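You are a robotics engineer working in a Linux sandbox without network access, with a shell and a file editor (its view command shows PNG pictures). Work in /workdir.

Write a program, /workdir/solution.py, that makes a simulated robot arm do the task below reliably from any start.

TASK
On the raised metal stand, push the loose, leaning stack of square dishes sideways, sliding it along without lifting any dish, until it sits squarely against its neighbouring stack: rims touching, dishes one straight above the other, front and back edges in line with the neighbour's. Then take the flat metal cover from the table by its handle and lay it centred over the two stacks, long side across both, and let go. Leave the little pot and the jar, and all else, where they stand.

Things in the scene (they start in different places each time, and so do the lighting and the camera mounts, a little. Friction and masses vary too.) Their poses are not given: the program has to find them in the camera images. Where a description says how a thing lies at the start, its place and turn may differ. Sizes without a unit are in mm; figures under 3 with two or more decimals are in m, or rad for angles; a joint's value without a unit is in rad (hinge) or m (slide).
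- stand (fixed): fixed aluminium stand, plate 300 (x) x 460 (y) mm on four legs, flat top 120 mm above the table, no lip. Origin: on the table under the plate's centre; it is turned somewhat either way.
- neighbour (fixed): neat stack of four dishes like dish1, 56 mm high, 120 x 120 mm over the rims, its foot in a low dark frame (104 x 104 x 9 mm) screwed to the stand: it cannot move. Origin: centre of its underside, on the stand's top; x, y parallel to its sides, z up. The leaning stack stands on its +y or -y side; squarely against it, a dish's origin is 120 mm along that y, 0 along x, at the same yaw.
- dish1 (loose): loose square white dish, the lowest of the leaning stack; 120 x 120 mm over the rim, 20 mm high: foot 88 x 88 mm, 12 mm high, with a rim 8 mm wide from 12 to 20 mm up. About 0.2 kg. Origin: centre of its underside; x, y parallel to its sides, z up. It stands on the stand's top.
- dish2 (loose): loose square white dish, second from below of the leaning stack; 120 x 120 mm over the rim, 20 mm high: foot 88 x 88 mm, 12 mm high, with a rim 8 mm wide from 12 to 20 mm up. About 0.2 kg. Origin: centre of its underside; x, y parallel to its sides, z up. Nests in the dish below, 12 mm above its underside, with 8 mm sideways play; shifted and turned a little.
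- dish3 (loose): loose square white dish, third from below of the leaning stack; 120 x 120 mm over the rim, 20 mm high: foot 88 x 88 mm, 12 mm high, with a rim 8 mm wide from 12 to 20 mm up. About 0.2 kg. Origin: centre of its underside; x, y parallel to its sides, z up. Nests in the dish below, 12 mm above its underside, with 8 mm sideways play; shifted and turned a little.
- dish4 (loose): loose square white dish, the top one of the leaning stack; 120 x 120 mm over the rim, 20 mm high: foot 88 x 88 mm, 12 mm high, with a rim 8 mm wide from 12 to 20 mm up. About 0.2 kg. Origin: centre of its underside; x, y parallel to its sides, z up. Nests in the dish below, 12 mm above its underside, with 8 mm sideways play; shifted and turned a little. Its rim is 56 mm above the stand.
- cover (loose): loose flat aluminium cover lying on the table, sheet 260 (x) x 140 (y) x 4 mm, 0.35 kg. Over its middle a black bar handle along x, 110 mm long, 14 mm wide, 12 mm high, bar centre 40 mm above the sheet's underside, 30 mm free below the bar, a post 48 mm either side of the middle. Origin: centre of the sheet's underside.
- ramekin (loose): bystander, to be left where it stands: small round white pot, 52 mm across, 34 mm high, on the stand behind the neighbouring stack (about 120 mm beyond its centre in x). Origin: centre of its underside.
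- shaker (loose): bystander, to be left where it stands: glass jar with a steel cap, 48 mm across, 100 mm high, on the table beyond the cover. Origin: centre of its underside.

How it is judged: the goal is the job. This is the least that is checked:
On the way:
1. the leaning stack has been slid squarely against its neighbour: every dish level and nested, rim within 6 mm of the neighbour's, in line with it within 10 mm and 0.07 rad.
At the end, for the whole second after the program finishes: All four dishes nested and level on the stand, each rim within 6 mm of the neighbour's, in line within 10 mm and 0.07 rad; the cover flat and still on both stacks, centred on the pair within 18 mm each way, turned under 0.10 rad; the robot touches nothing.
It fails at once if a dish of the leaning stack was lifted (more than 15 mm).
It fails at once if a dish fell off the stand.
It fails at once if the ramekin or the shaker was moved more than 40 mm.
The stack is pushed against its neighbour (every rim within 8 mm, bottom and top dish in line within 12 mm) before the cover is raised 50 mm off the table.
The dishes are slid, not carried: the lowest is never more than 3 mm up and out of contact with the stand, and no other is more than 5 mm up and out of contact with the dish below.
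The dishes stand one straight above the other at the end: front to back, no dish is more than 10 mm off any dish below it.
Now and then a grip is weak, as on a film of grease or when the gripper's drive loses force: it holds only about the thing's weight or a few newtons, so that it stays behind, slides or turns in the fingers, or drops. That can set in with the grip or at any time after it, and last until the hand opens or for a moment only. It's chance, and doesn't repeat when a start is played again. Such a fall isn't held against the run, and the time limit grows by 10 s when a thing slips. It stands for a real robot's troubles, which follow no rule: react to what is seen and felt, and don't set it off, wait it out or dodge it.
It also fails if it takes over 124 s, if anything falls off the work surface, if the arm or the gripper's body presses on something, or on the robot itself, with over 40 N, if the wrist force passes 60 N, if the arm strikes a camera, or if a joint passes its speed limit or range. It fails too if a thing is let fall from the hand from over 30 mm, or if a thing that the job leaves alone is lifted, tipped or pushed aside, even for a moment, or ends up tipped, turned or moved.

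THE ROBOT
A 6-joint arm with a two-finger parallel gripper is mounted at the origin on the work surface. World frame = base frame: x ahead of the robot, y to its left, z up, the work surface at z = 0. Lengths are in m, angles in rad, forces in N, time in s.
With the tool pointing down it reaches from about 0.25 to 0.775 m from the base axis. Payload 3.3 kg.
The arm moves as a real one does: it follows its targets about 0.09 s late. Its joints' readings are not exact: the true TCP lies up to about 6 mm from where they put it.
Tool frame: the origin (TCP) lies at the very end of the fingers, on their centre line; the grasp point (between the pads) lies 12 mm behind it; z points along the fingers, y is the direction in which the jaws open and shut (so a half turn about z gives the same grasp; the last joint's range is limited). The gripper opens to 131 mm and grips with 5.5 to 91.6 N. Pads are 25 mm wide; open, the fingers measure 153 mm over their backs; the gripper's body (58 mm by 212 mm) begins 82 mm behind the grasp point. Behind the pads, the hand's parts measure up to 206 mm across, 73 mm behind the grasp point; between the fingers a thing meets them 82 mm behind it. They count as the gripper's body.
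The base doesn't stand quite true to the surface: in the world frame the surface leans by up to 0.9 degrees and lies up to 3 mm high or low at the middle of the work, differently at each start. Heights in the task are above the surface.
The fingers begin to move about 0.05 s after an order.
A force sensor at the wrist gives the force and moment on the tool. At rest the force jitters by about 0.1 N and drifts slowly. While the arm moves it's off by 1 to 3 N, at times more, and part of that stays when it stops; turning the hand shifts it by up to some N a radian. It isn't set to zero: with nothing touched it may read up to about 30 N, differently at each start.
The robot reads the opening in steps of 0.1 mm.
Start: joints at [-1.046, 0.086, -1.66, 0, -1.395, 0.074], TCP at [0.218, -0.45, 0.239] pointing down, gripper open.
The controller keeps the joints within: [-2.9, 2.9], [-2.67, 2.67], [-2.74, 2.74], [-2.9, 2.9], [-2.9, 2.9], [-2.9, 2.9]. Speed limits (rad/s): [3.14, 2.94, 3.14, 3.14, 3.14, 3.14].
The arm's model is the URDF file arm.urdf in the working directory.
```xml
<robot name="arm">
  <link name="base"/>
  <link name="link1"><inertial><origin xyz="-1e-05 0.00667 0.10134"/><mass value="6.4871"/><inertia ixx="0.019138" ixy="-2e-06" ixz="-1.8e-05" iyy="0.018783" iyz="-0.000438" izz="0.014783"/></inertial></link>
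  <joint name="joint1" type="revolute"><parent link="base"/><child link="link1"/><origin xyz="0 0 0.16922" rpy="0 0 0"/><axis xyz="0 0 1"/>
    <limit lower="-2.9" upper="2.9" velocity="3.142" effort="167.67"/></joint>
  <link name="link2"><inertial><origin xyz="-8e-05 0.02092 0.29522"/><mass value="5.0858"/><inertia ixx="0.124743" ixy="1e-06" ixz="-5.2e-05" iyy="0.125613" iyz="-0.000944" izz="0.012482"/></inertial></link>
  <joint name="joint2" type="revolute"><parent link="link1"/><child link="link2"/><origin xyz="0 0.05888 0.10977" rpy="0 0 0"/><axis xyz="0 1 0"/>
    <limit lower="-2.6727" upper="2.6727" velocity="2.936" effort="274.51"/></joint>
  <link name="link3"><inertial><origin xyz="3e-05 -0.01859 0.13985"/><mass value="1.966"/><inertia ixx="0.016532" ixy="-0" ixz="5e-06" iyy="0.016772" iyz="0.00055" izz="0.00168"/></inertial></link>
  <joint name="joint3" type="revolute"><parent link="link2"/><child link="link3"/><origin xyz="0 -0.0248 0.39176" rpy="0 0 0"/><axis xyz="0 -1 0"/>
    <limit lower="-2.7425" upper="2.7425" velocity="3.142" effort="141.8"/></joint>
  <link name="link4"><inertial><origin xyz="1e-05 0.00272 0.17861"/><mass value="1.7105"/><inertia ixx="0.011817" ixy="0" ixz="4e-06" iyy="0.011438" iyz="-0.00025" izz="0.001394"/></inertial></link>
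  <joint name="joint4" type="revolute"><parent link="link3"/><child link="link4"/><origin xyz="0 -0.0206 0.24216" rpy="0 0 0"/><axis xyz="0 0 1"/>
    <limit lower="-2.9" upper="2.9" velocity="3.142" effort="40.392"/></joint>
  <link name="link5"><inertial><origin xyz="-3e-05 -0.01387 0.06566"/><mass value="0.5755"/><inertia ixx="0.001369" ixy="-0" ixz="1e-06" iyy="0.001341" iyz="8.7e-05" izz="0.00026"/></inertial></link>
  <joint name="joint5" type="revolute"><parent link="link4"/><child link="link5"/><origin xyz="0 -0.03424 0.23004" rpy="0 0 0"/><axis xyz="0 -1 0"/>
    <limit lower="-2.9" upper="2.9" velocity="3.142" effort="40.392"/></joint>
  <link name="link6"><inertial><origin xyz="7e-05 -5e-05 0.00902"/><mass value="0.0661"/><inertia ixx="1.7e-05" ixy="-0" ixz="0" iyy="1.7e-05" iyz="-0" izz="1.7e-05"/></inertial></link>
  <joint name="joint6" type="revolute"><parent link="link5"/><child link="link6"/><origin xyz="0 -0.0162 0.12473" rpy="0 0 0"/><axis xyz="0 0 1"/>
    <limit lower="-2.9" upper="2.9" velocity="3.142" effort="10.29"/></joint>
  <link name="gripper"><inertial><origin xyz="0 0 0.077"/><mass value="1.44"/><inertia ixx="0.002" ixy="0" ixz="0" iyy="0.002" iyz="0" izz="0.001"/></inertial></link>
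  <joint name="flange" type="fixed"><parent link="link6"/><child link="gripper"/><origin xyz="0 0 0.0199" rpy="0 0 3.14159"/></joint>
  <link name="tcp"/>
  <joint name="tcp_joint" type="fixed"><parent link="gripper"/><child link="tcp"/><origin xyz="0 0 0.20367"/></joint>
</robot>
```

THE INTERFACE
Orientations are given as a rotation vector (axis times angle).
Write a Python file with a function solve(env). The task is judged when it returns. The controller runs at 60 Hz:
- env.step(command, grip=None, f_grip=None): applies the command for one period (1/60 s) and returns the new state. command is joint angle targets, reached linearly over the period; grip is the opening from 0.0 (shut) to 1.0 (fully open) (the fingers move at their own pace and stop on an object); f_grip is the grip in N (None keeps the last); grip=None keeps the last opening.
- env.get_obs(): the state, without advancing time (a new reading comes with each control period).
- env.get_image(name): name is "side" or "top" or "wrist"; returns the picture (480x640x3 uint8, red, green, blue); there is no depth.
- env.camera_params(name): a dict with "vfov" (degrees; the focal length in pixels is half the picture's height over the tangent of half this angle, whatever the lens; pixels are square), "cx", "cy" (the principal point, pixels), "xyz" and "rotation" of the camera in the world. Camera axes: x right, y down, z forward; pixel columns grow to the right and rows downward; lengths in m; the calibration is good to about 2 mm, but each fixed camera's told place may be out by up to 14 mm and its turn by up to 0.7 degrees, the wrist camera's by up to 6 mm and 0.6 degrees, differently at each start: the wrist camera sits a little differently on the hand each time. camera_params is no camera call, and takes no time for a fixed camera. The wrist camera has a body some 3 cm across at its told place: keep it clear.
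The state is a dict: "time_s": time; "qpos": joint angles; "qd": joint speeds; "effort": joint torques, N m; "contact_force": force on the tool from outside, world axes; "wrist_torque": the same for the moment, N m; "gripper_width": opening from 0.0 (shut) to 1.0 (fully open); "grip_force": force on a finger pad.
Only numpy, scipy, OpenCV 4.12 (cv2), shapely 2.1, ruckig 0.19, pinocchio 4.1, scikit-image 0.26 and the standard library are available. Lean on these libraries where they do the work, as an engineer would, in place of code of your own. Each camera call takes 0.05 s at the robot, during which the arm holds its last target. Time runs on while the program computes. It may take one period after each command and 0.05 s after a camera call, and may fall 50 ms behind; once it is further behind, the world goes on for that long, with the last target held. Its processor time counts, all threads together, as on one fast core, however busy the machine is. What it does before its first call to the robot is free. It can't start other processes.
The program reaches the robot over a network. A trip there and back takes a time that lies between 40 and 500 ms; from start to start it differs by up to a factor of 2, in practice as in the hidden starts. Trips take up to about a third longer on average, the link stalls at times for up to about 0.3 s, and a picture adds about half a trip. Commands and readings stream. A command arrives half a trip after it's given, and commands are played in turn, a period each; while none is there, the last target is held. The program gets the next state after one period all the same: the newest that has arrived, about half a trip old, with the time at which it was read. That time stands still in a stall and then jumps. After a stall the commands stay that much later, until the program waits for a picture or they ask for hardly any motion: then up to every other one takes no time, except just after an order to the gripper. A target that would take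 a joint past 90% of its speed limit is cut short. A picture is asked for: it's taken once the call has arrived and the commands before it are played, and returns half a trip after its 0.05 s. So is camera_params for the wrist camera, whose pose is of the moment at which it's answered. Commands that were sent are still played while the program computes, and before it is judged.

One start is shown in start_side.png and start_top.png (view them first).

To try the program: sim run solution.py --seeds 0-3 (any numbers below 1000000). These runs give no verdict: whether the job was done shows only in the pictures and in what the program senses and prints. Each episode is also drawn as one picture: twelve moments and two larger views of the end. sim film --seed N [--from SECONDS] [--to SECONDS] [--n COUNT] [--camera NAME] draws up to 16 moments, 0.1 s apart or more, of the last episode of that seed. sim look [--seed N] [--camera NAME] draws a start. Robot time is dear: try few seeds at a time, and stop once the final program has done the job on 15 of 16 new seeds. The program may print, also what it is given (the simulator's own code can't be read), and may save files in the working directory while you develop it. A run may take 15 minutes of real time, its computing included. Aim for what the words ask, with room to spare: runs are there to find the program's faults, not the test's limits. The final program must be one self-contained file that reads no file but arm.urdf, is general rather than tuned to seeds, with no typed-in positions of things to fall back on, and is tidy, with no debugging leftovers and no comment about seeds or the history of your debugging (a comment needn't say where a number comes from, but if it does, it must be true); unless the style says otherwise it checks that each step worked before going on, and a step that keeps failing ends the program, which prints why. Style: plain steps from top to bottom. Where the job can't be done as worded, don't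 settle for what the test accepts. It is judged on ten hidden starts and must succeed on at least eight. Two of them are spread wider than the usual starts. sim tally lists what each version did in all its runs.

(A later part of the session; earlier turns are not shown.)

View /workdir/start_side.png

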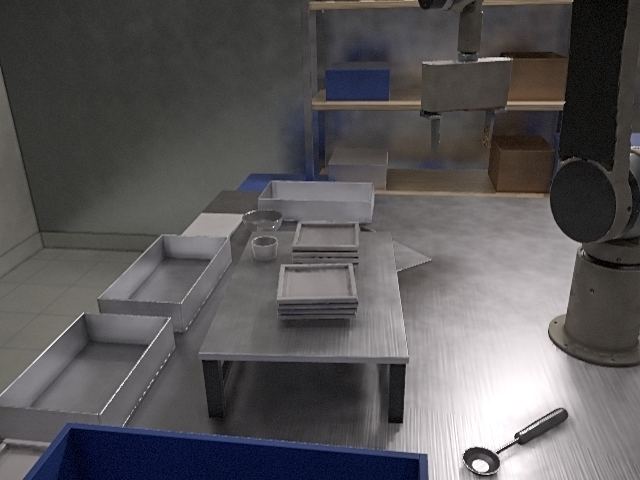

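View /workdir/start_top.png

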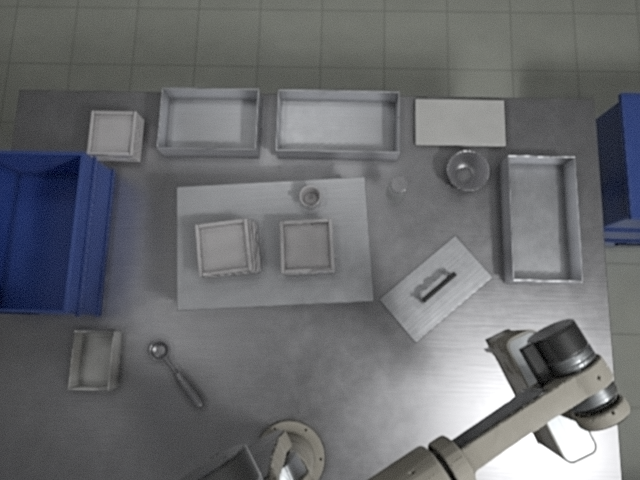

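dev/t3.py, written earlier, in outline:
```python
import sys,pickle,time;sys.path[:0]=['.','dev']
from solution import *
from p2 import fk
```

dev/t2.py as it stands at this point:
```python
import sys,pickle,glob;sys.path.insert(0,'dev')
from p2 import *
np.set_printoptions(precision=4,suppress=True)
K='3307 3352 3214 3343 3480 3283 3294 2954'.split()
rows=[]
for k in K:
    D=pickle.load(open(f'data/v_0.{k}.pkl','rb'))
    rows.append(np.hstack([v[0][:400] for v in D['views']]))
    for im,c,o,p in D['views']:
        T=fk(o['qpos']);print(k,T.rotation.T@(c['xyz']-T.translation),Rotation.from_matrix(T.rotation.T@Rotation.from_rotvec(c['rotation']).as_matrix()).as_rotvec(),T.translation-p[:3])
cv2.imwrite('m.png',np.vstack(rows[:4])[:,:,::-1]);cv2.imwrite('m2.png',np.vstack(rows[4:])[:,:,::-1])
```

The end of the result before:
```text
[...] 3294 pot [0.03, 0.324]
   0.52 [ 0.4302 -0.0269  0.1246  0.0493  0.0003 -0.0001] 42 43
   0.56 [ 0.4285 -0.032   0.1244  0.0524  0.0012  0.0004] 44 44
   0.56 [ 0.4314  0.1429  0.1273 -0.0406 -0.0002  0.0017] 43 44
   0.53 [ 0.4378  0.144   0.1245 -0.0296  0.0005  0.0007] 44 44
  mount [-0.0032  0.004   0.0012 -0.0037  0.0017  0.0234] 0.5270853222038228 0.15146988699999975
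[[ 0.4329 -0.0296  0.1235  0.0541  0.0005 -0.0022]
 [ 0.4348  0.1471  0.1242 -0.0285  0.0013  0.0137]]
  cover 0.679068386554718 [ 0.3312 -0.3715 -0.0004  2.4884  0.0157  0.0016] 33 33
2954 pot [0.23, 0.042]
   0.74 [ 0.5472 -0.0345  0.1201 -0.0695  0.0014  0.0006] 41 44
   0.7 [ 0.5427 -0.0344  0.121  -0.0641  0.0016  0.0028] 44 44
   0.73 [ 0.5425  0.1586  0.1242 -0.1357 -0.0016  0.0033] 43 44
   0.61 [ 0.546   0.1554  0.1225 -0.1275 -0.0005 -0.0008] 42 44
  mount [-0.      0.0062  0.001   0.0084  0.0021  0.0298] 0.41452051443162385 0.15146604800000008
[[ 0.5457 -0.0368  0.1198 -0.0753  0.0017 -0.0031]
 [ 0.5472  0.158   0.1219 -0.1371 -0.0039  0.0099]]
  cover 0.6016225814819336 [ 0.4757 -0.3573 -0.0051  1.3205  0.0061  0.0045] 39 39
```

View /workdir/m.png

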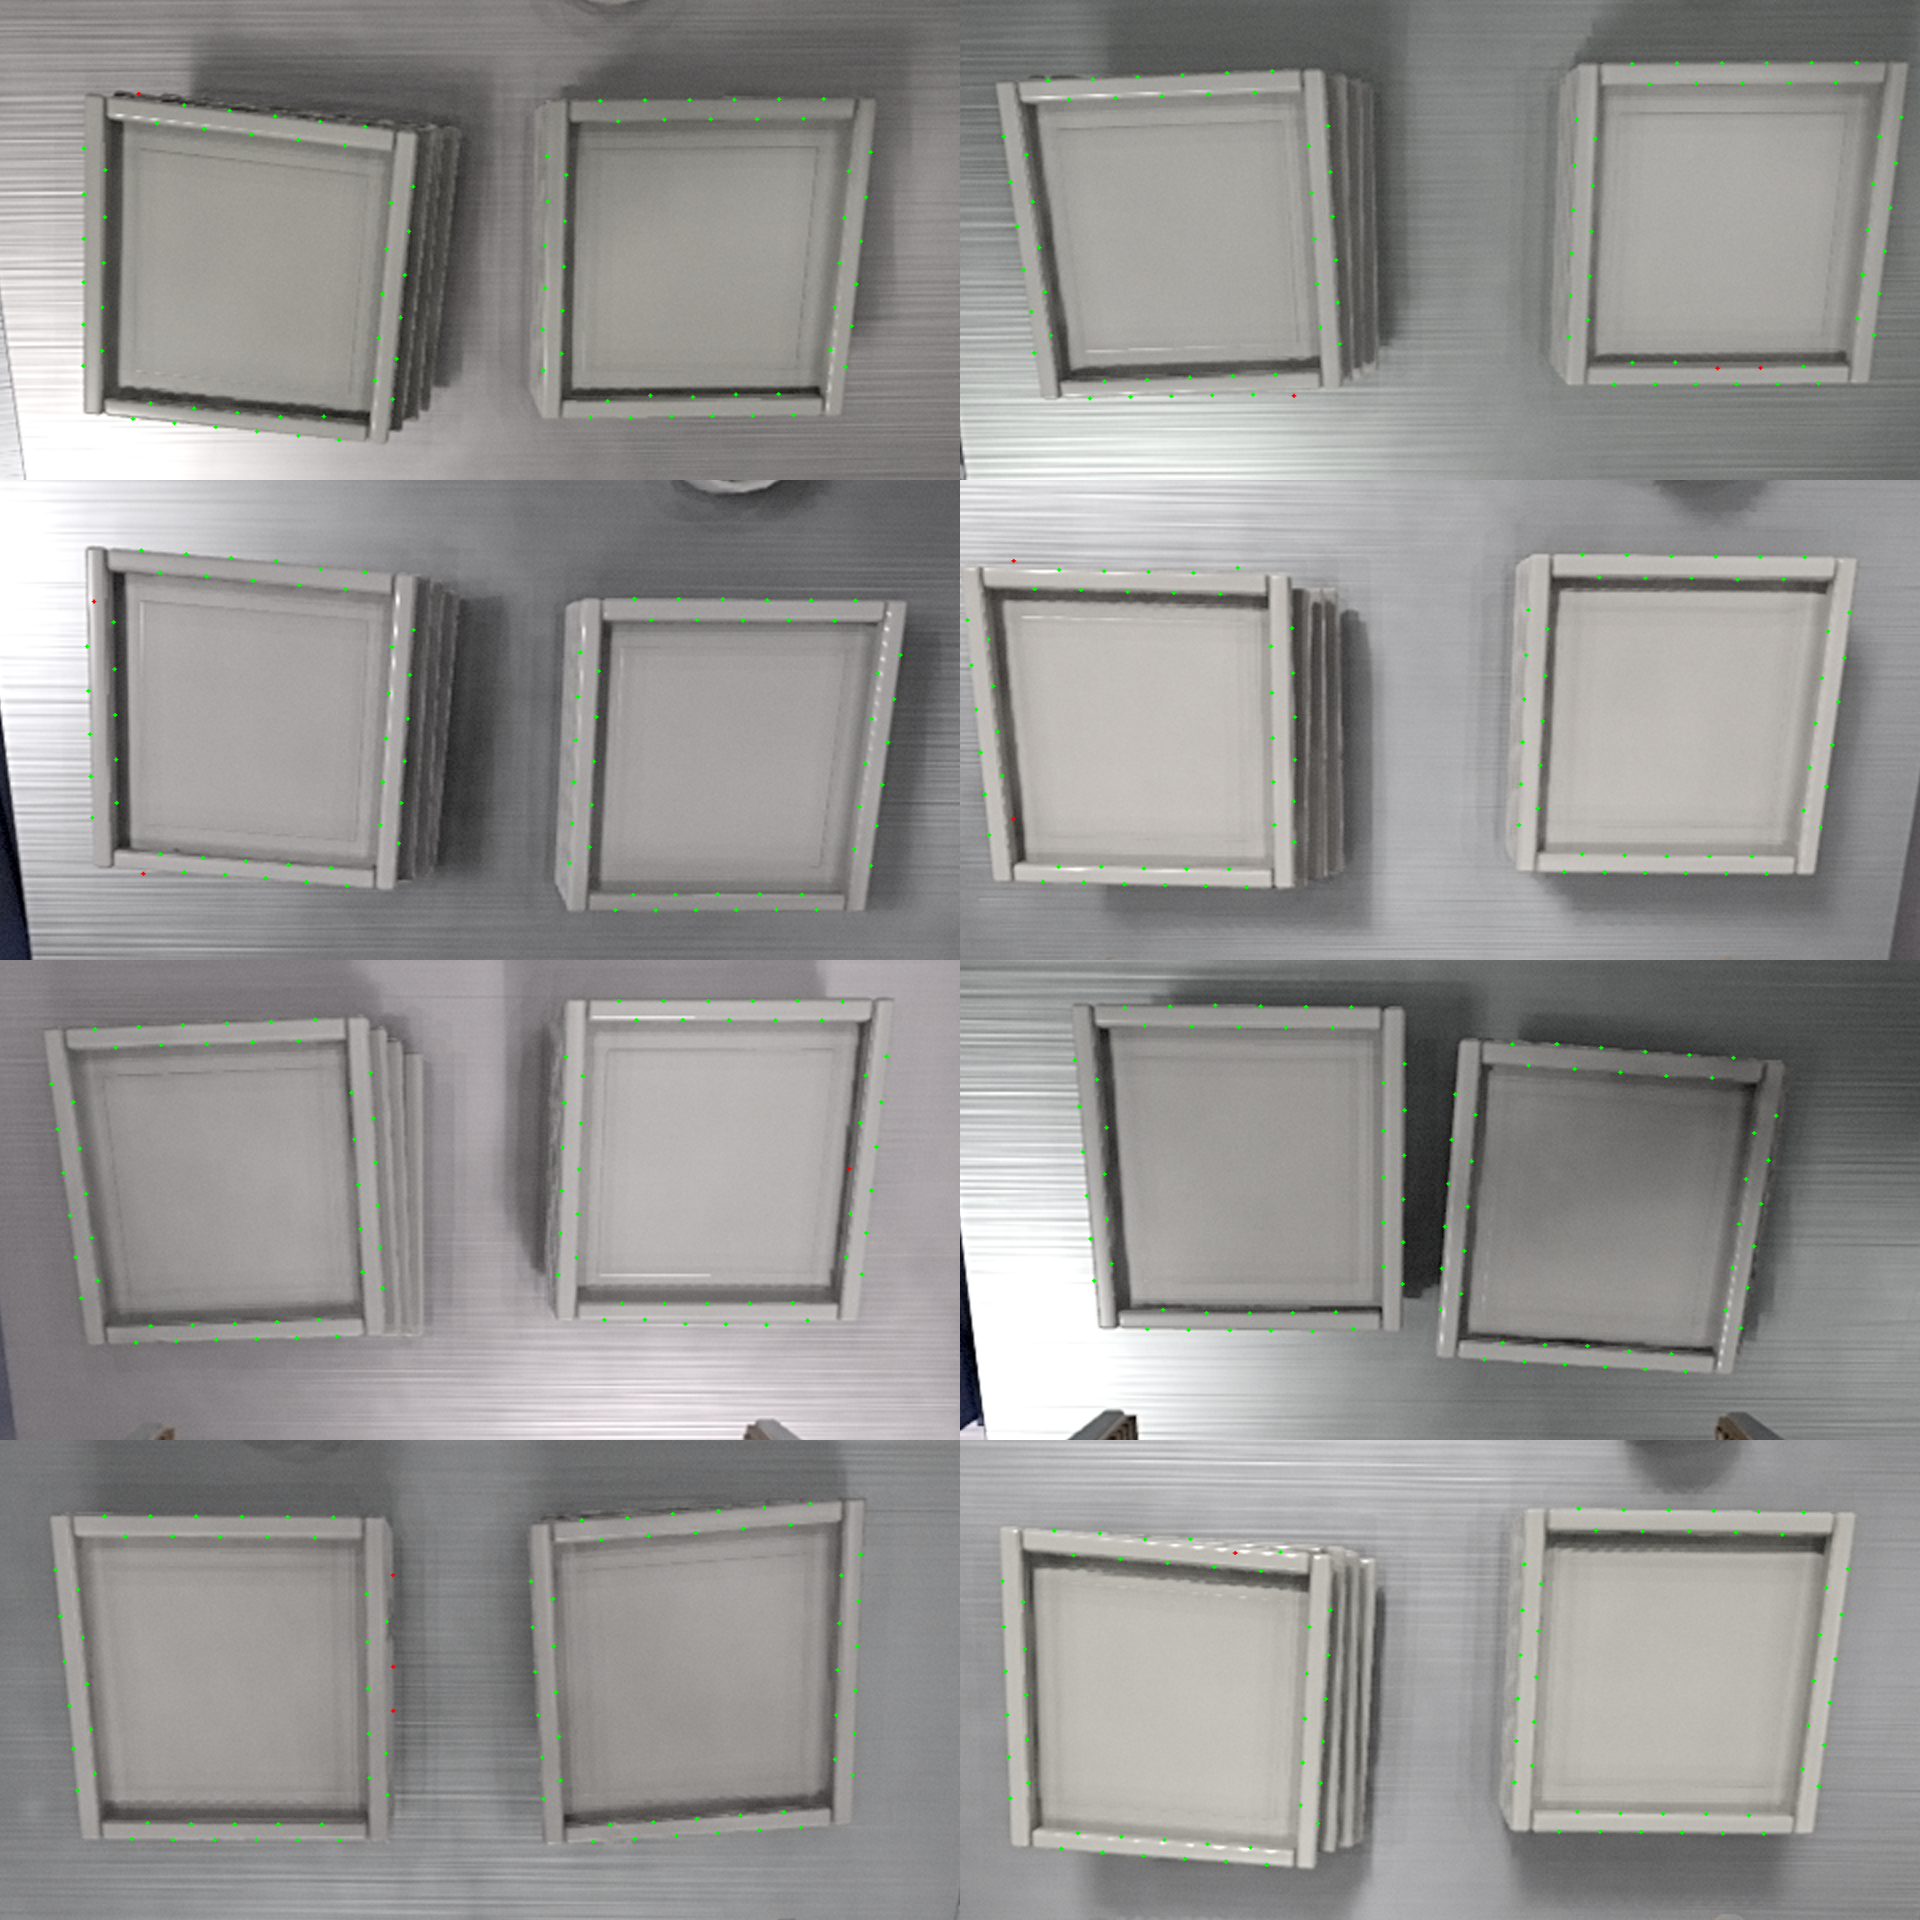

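```bash
cd /workdir; cat > dev/t4.py <<'E'
from t3 import *
for k in K:
    D=pickle.load(open(f'data/v_0.{k}.pkl','rb'))
    st,a,b,cv=[x[1] for x in D['coarse']]
    P=[np.r_[s[:2],.12,s[2],0,0] for s in(a,b)]+[np.r_[st[:2],0,st[2],0,0]]
    V=[]
    for im,c,o,p in D['views']:
        v=View(im,c,told_placement(c),fk(o['qpos']));v.size[1]=300;V.append(v)
    mount=V[0].hand.actInv(V[0].camera);S=[]
    for vi,i in[(1,0),(2,0),(2,1),(3,1)]:
        s,g=search(V[vi],STACK_SHAPE,P[i],.035,np.arange(-.08,.081,.02),.0012)
        p,e,n=fit(V[vi],STACK_SHAPE,g);S.append((i,e))
    for vi in (1,2,3):
        s,g=search(V[vi],STAND_SHAPE,P[2],.035,np.arange(-.04,.041,.01),.002)
        p,e,n=fit(V[vi],STAND_SHAPE,g,reaches=(.006,.004));S.append((2,e))
    for mode in range(3):
        spread=np.r_[[0.004]*3,[0.007]*3,[0.02,0.02,0.02,0.1,0.01,0.01]*3,[1e-6,.1,.1][mode],[1e-6,1e-6,.02][mode],[1e-6,1e-6,.02][mode]]
        def err(v):
            c=v*spread;m=mount*frame(c[:6]);Q=np.array(P)+c[6:24].reshape(-1,6);out=[]
            for i,e in S:
                r=e.rays/e.rays[:,2:];r[:,:2]*=(1+c[25])*(1+c[24]*(r[:,:2]**2).sum(1))[:,None];r[:,1]*=1+c[26]
                out.append(edge_errors(e._replace(rays=r),Q[i],e.view.hand*m))
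            return np.concatenate(out+[v])
        s=least_squares(err,np.zeros(27),loss='soft_l1',f_scale=.5);c=s.x*spread
        print(k,mode,round(s.cost,1),c[:6],c[24:],(np.array(P)+c[6:24].reshape(-1,6))[0],(np.array(P)+c[6:24].reshape(-1,6))[2,2:])
E
python3 dev/t4.py
```

```text
3307 0 19.2 [-0.0039 -0.0039 -0.0002 -0.0016  0.0082  0.004 ] [-0. -0.  0.] [ 0.4293  0.0309  0.1218 -0.1112  0.0002  0.0024] [ 0.0017 -0.1119  0.001   0.0013]
3307 1 18.7 [-0.0046 -0.0035 -0.0003 -0.0018  0.0103  0.0056] [-0.0107 -0.      0.    ] [ 0.4294  0.0309  0.1216 -0.1106  0.0004  0.0034] [ 0.0005 -0.1126  0.0017  0.0033]
3307 2 18.5 [-0.0047 -0.003  -0.0003 -0.0018  0.0104  0.007 ] [-0.0098 -0.003   0.0024] [ 0.4294  0.0311  0.1212 -0.1109  0.0006  0.0049] [-0.0004 -0.1128  0.0003  0.0032]
3352 0 116.8 [0.0031 0.0023 0.0002 0.0022 0.0009 0.0226] [-0. -0.  0.] [ 0.4517 -0.0426  0.1185  0.1021  0.0008 -0.0027] [-0.0027  0.1044  0.0027 -0.0081]
3352 1 115.9 [0.0028 0.0035 0.0002 0.0014 0.0016 0.0268] [-0.0134  0.      0.    ] [ 0.4518 -0.0424  0.1179  0.1026  0.0007  0.0003] [-0.0042  0.1048  0.002  -0.0083]
3352 2 115.2 [0.0031 0.0049 0.0005 0.0014 0.0009 0.0285] [-0.0169  0.008   0.0044] [ 0.4517 -0.0421  0.1204  0.1026  0.0014  0.0029] [-0.0019  0.1048  0.004  -0.0096]
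3214 0 29.1 [-0.0027 -0.0049 -0.0008 -0.0125  0.0003  0.0035] [-0. -0.  0.] [ 0.4705  0.1285  0.1176 -0.0955 -0.0009 -0.0012] [-0.0024 -0.0942  0.0052  0.004 ]
3214 1 26.4 [-0.0033 -0.0037 -0.001  -0.0129  0.0022  0.0078] [-0.0261 -0.      0.    ] [ 0.4706  0.1289  0.1165 -0.0949 -0.0001  0.0038] [-0.0053 -0.0943  0.0034  0.0077]
3214 2 26.0 [-0.003  -0.0036 -0.0012 -0.0129  0.0014  0.0084] [-0.0232 -0.0062  0.0026] [ 0.4705  0.1291  0.1153 -0.0953 -0.0001  0.0068] [-0.007  -0.0944  0.0017  0.0067]
3343 0 23.4 [-0.0032 -0.0009 -0.0004 -0.0096  0.0079  0.0037] [-0. -0.  0.] [ 0.4718  0.0315  0.1179  0.0261 -0.0017 -0.0002] [-0.002   0.0275 -0.0061 -0.003 ]
3343 1 21.9 [-0.0029  0.0002 -0.0003 -0.0095  0.0071  0.0079] [-0.0166  0.      0.    ] [ 0.4717  0.0317  0.1168  0.0252 -0.0017  0.0032] [-0.0043  0.0277 -0.0039 -0.0007]
3343 2 21.8 [-0.0029  0.0006 -0.0001 -0.0093  0.007   0.0082] [-0.0184  0.0047  0.0009] [ 0.4717  0.0318  0.1181  0.025  -0.0013  0.0037] [-0.003   0.0276 -0.0024 -0.001 ]
3480 0 45.3 [ 0.0021  0.0011 -0.0003 -0.0004 -0.0102  0.0082] [0. 0. 0.] [ 0.5195 -0.0006  0.1139 -0.1002  0.0004  0.0015] [-0.0029 -0.1171  0.0016  0.0512]
3480 1 42.9 [ 0.0045 -0.0005 -0.0004  0.0007 -0.0175  0.0019] [ 0.0315  0.     -0.    ] [ 0.5192 -0.0008  0.1154 -0.1025  0.0003 -0.0001] [ 0.0005 -0.1144  0.0008  0.0431]
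3480 2 42.8 [ 0.0047 -0.0007 -0.0004  0.0007 -0.0181  0.0015] [ 0.0322  0.0009 -0.0022] [ 0.5192 -0.0009  0.1154 -0.1028  0.0001 -0.0007] [ 0.0009 -0.1144  0.0007  0.043 ]
3283 0 17.5 [-0.0021  0.0028  0.0003 -0.0018 -0.0005  0.0002] [-0. -0.  0.] [ 0.4493  0.1625  0.1185 -0.113   0.0005  0.0001] [-0.002  -0.056   0.0071  0.0011]
3283 1 15.9 [-0.0028  0.0038  0.0002 -0.0021  0.0015  0.0039] [-0.0201 -0.      0.    ] [ 0.4494  0.1626  0.1179 -0.1124  0.0005  0.001 ] [-0.0044 -0.0575  0.0067  0.0064]
3283 2 15.7 [-0.0028  0.0039 -0.     -0.0019  0.0016  0.0054] [-0.0193 -0.0071  0.0012] [ 0.4494  0.1627  0.1162 -0.1127  0.0003  0.002 ] [-0.0066 -0.0579  0.0038  0.0071]
3294 0 33.4 [-0.0036  0.002   0.0009 -0.0039  0.0031  0.017 ] [-0.  0.  0.] [ 0.4328 -0.0297  0.1233  0.0553  0.001  -0.0028] [ 0.0036 -0.0261  0.0004 -0.0002]
3294 1 33.3 [-0.0036  0.0022  0.0009 -0.0041  0.0033  0.0179] [-0.0029  0.      0.    ] [ 0.4329 -0.0297  0.1232  0.0555  0.0009 -0.0025] [ 0.0032 -0.026   0.0004 -0.0002]
3294 2 33.1 [-0.0038  0.0031  0.0012 -0.0041  0.0037  0.0191] [-0.0063  0.0066  0.0019] [ 0.4329 -0.0296  0.125   0.0551  0.0013 -0.0018] [ 0.0049 -0.026   0.0019 -0.0001]
2954 0 30.3 [ 0.0008  0.0037  0.0006  0.0094 -0.0007  0.0221] [-0.  0. -0.] [ 0.5454 -0.0369  0.1193 -0.0757  0.0022 -0.0008] [ 0.0014 -0.0751 -0.0161  0.0103]
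2954 1 30.0 [ 0.0007  0.0042  0.0006  0.0092 -0.0002  0.0238] [-0.0076  0.     -0.    ] [ 0.5454 -0.0368  0.119  -0.0756  0.0023  0.0001] [ 0.0005 -0.0749 -0.0135  0.0116]
2954 2 28.1 [ 0.0007  0.0048  0.0015  0.0082 -0.0004  0.0221] [-0.0181  0.0264 -0.0025] [ 0.5455 -0.037   0.1248 -0.0746  0.003  -0.0013] [ 0.0075 -0.0734 -0.0024  0.0107]
```

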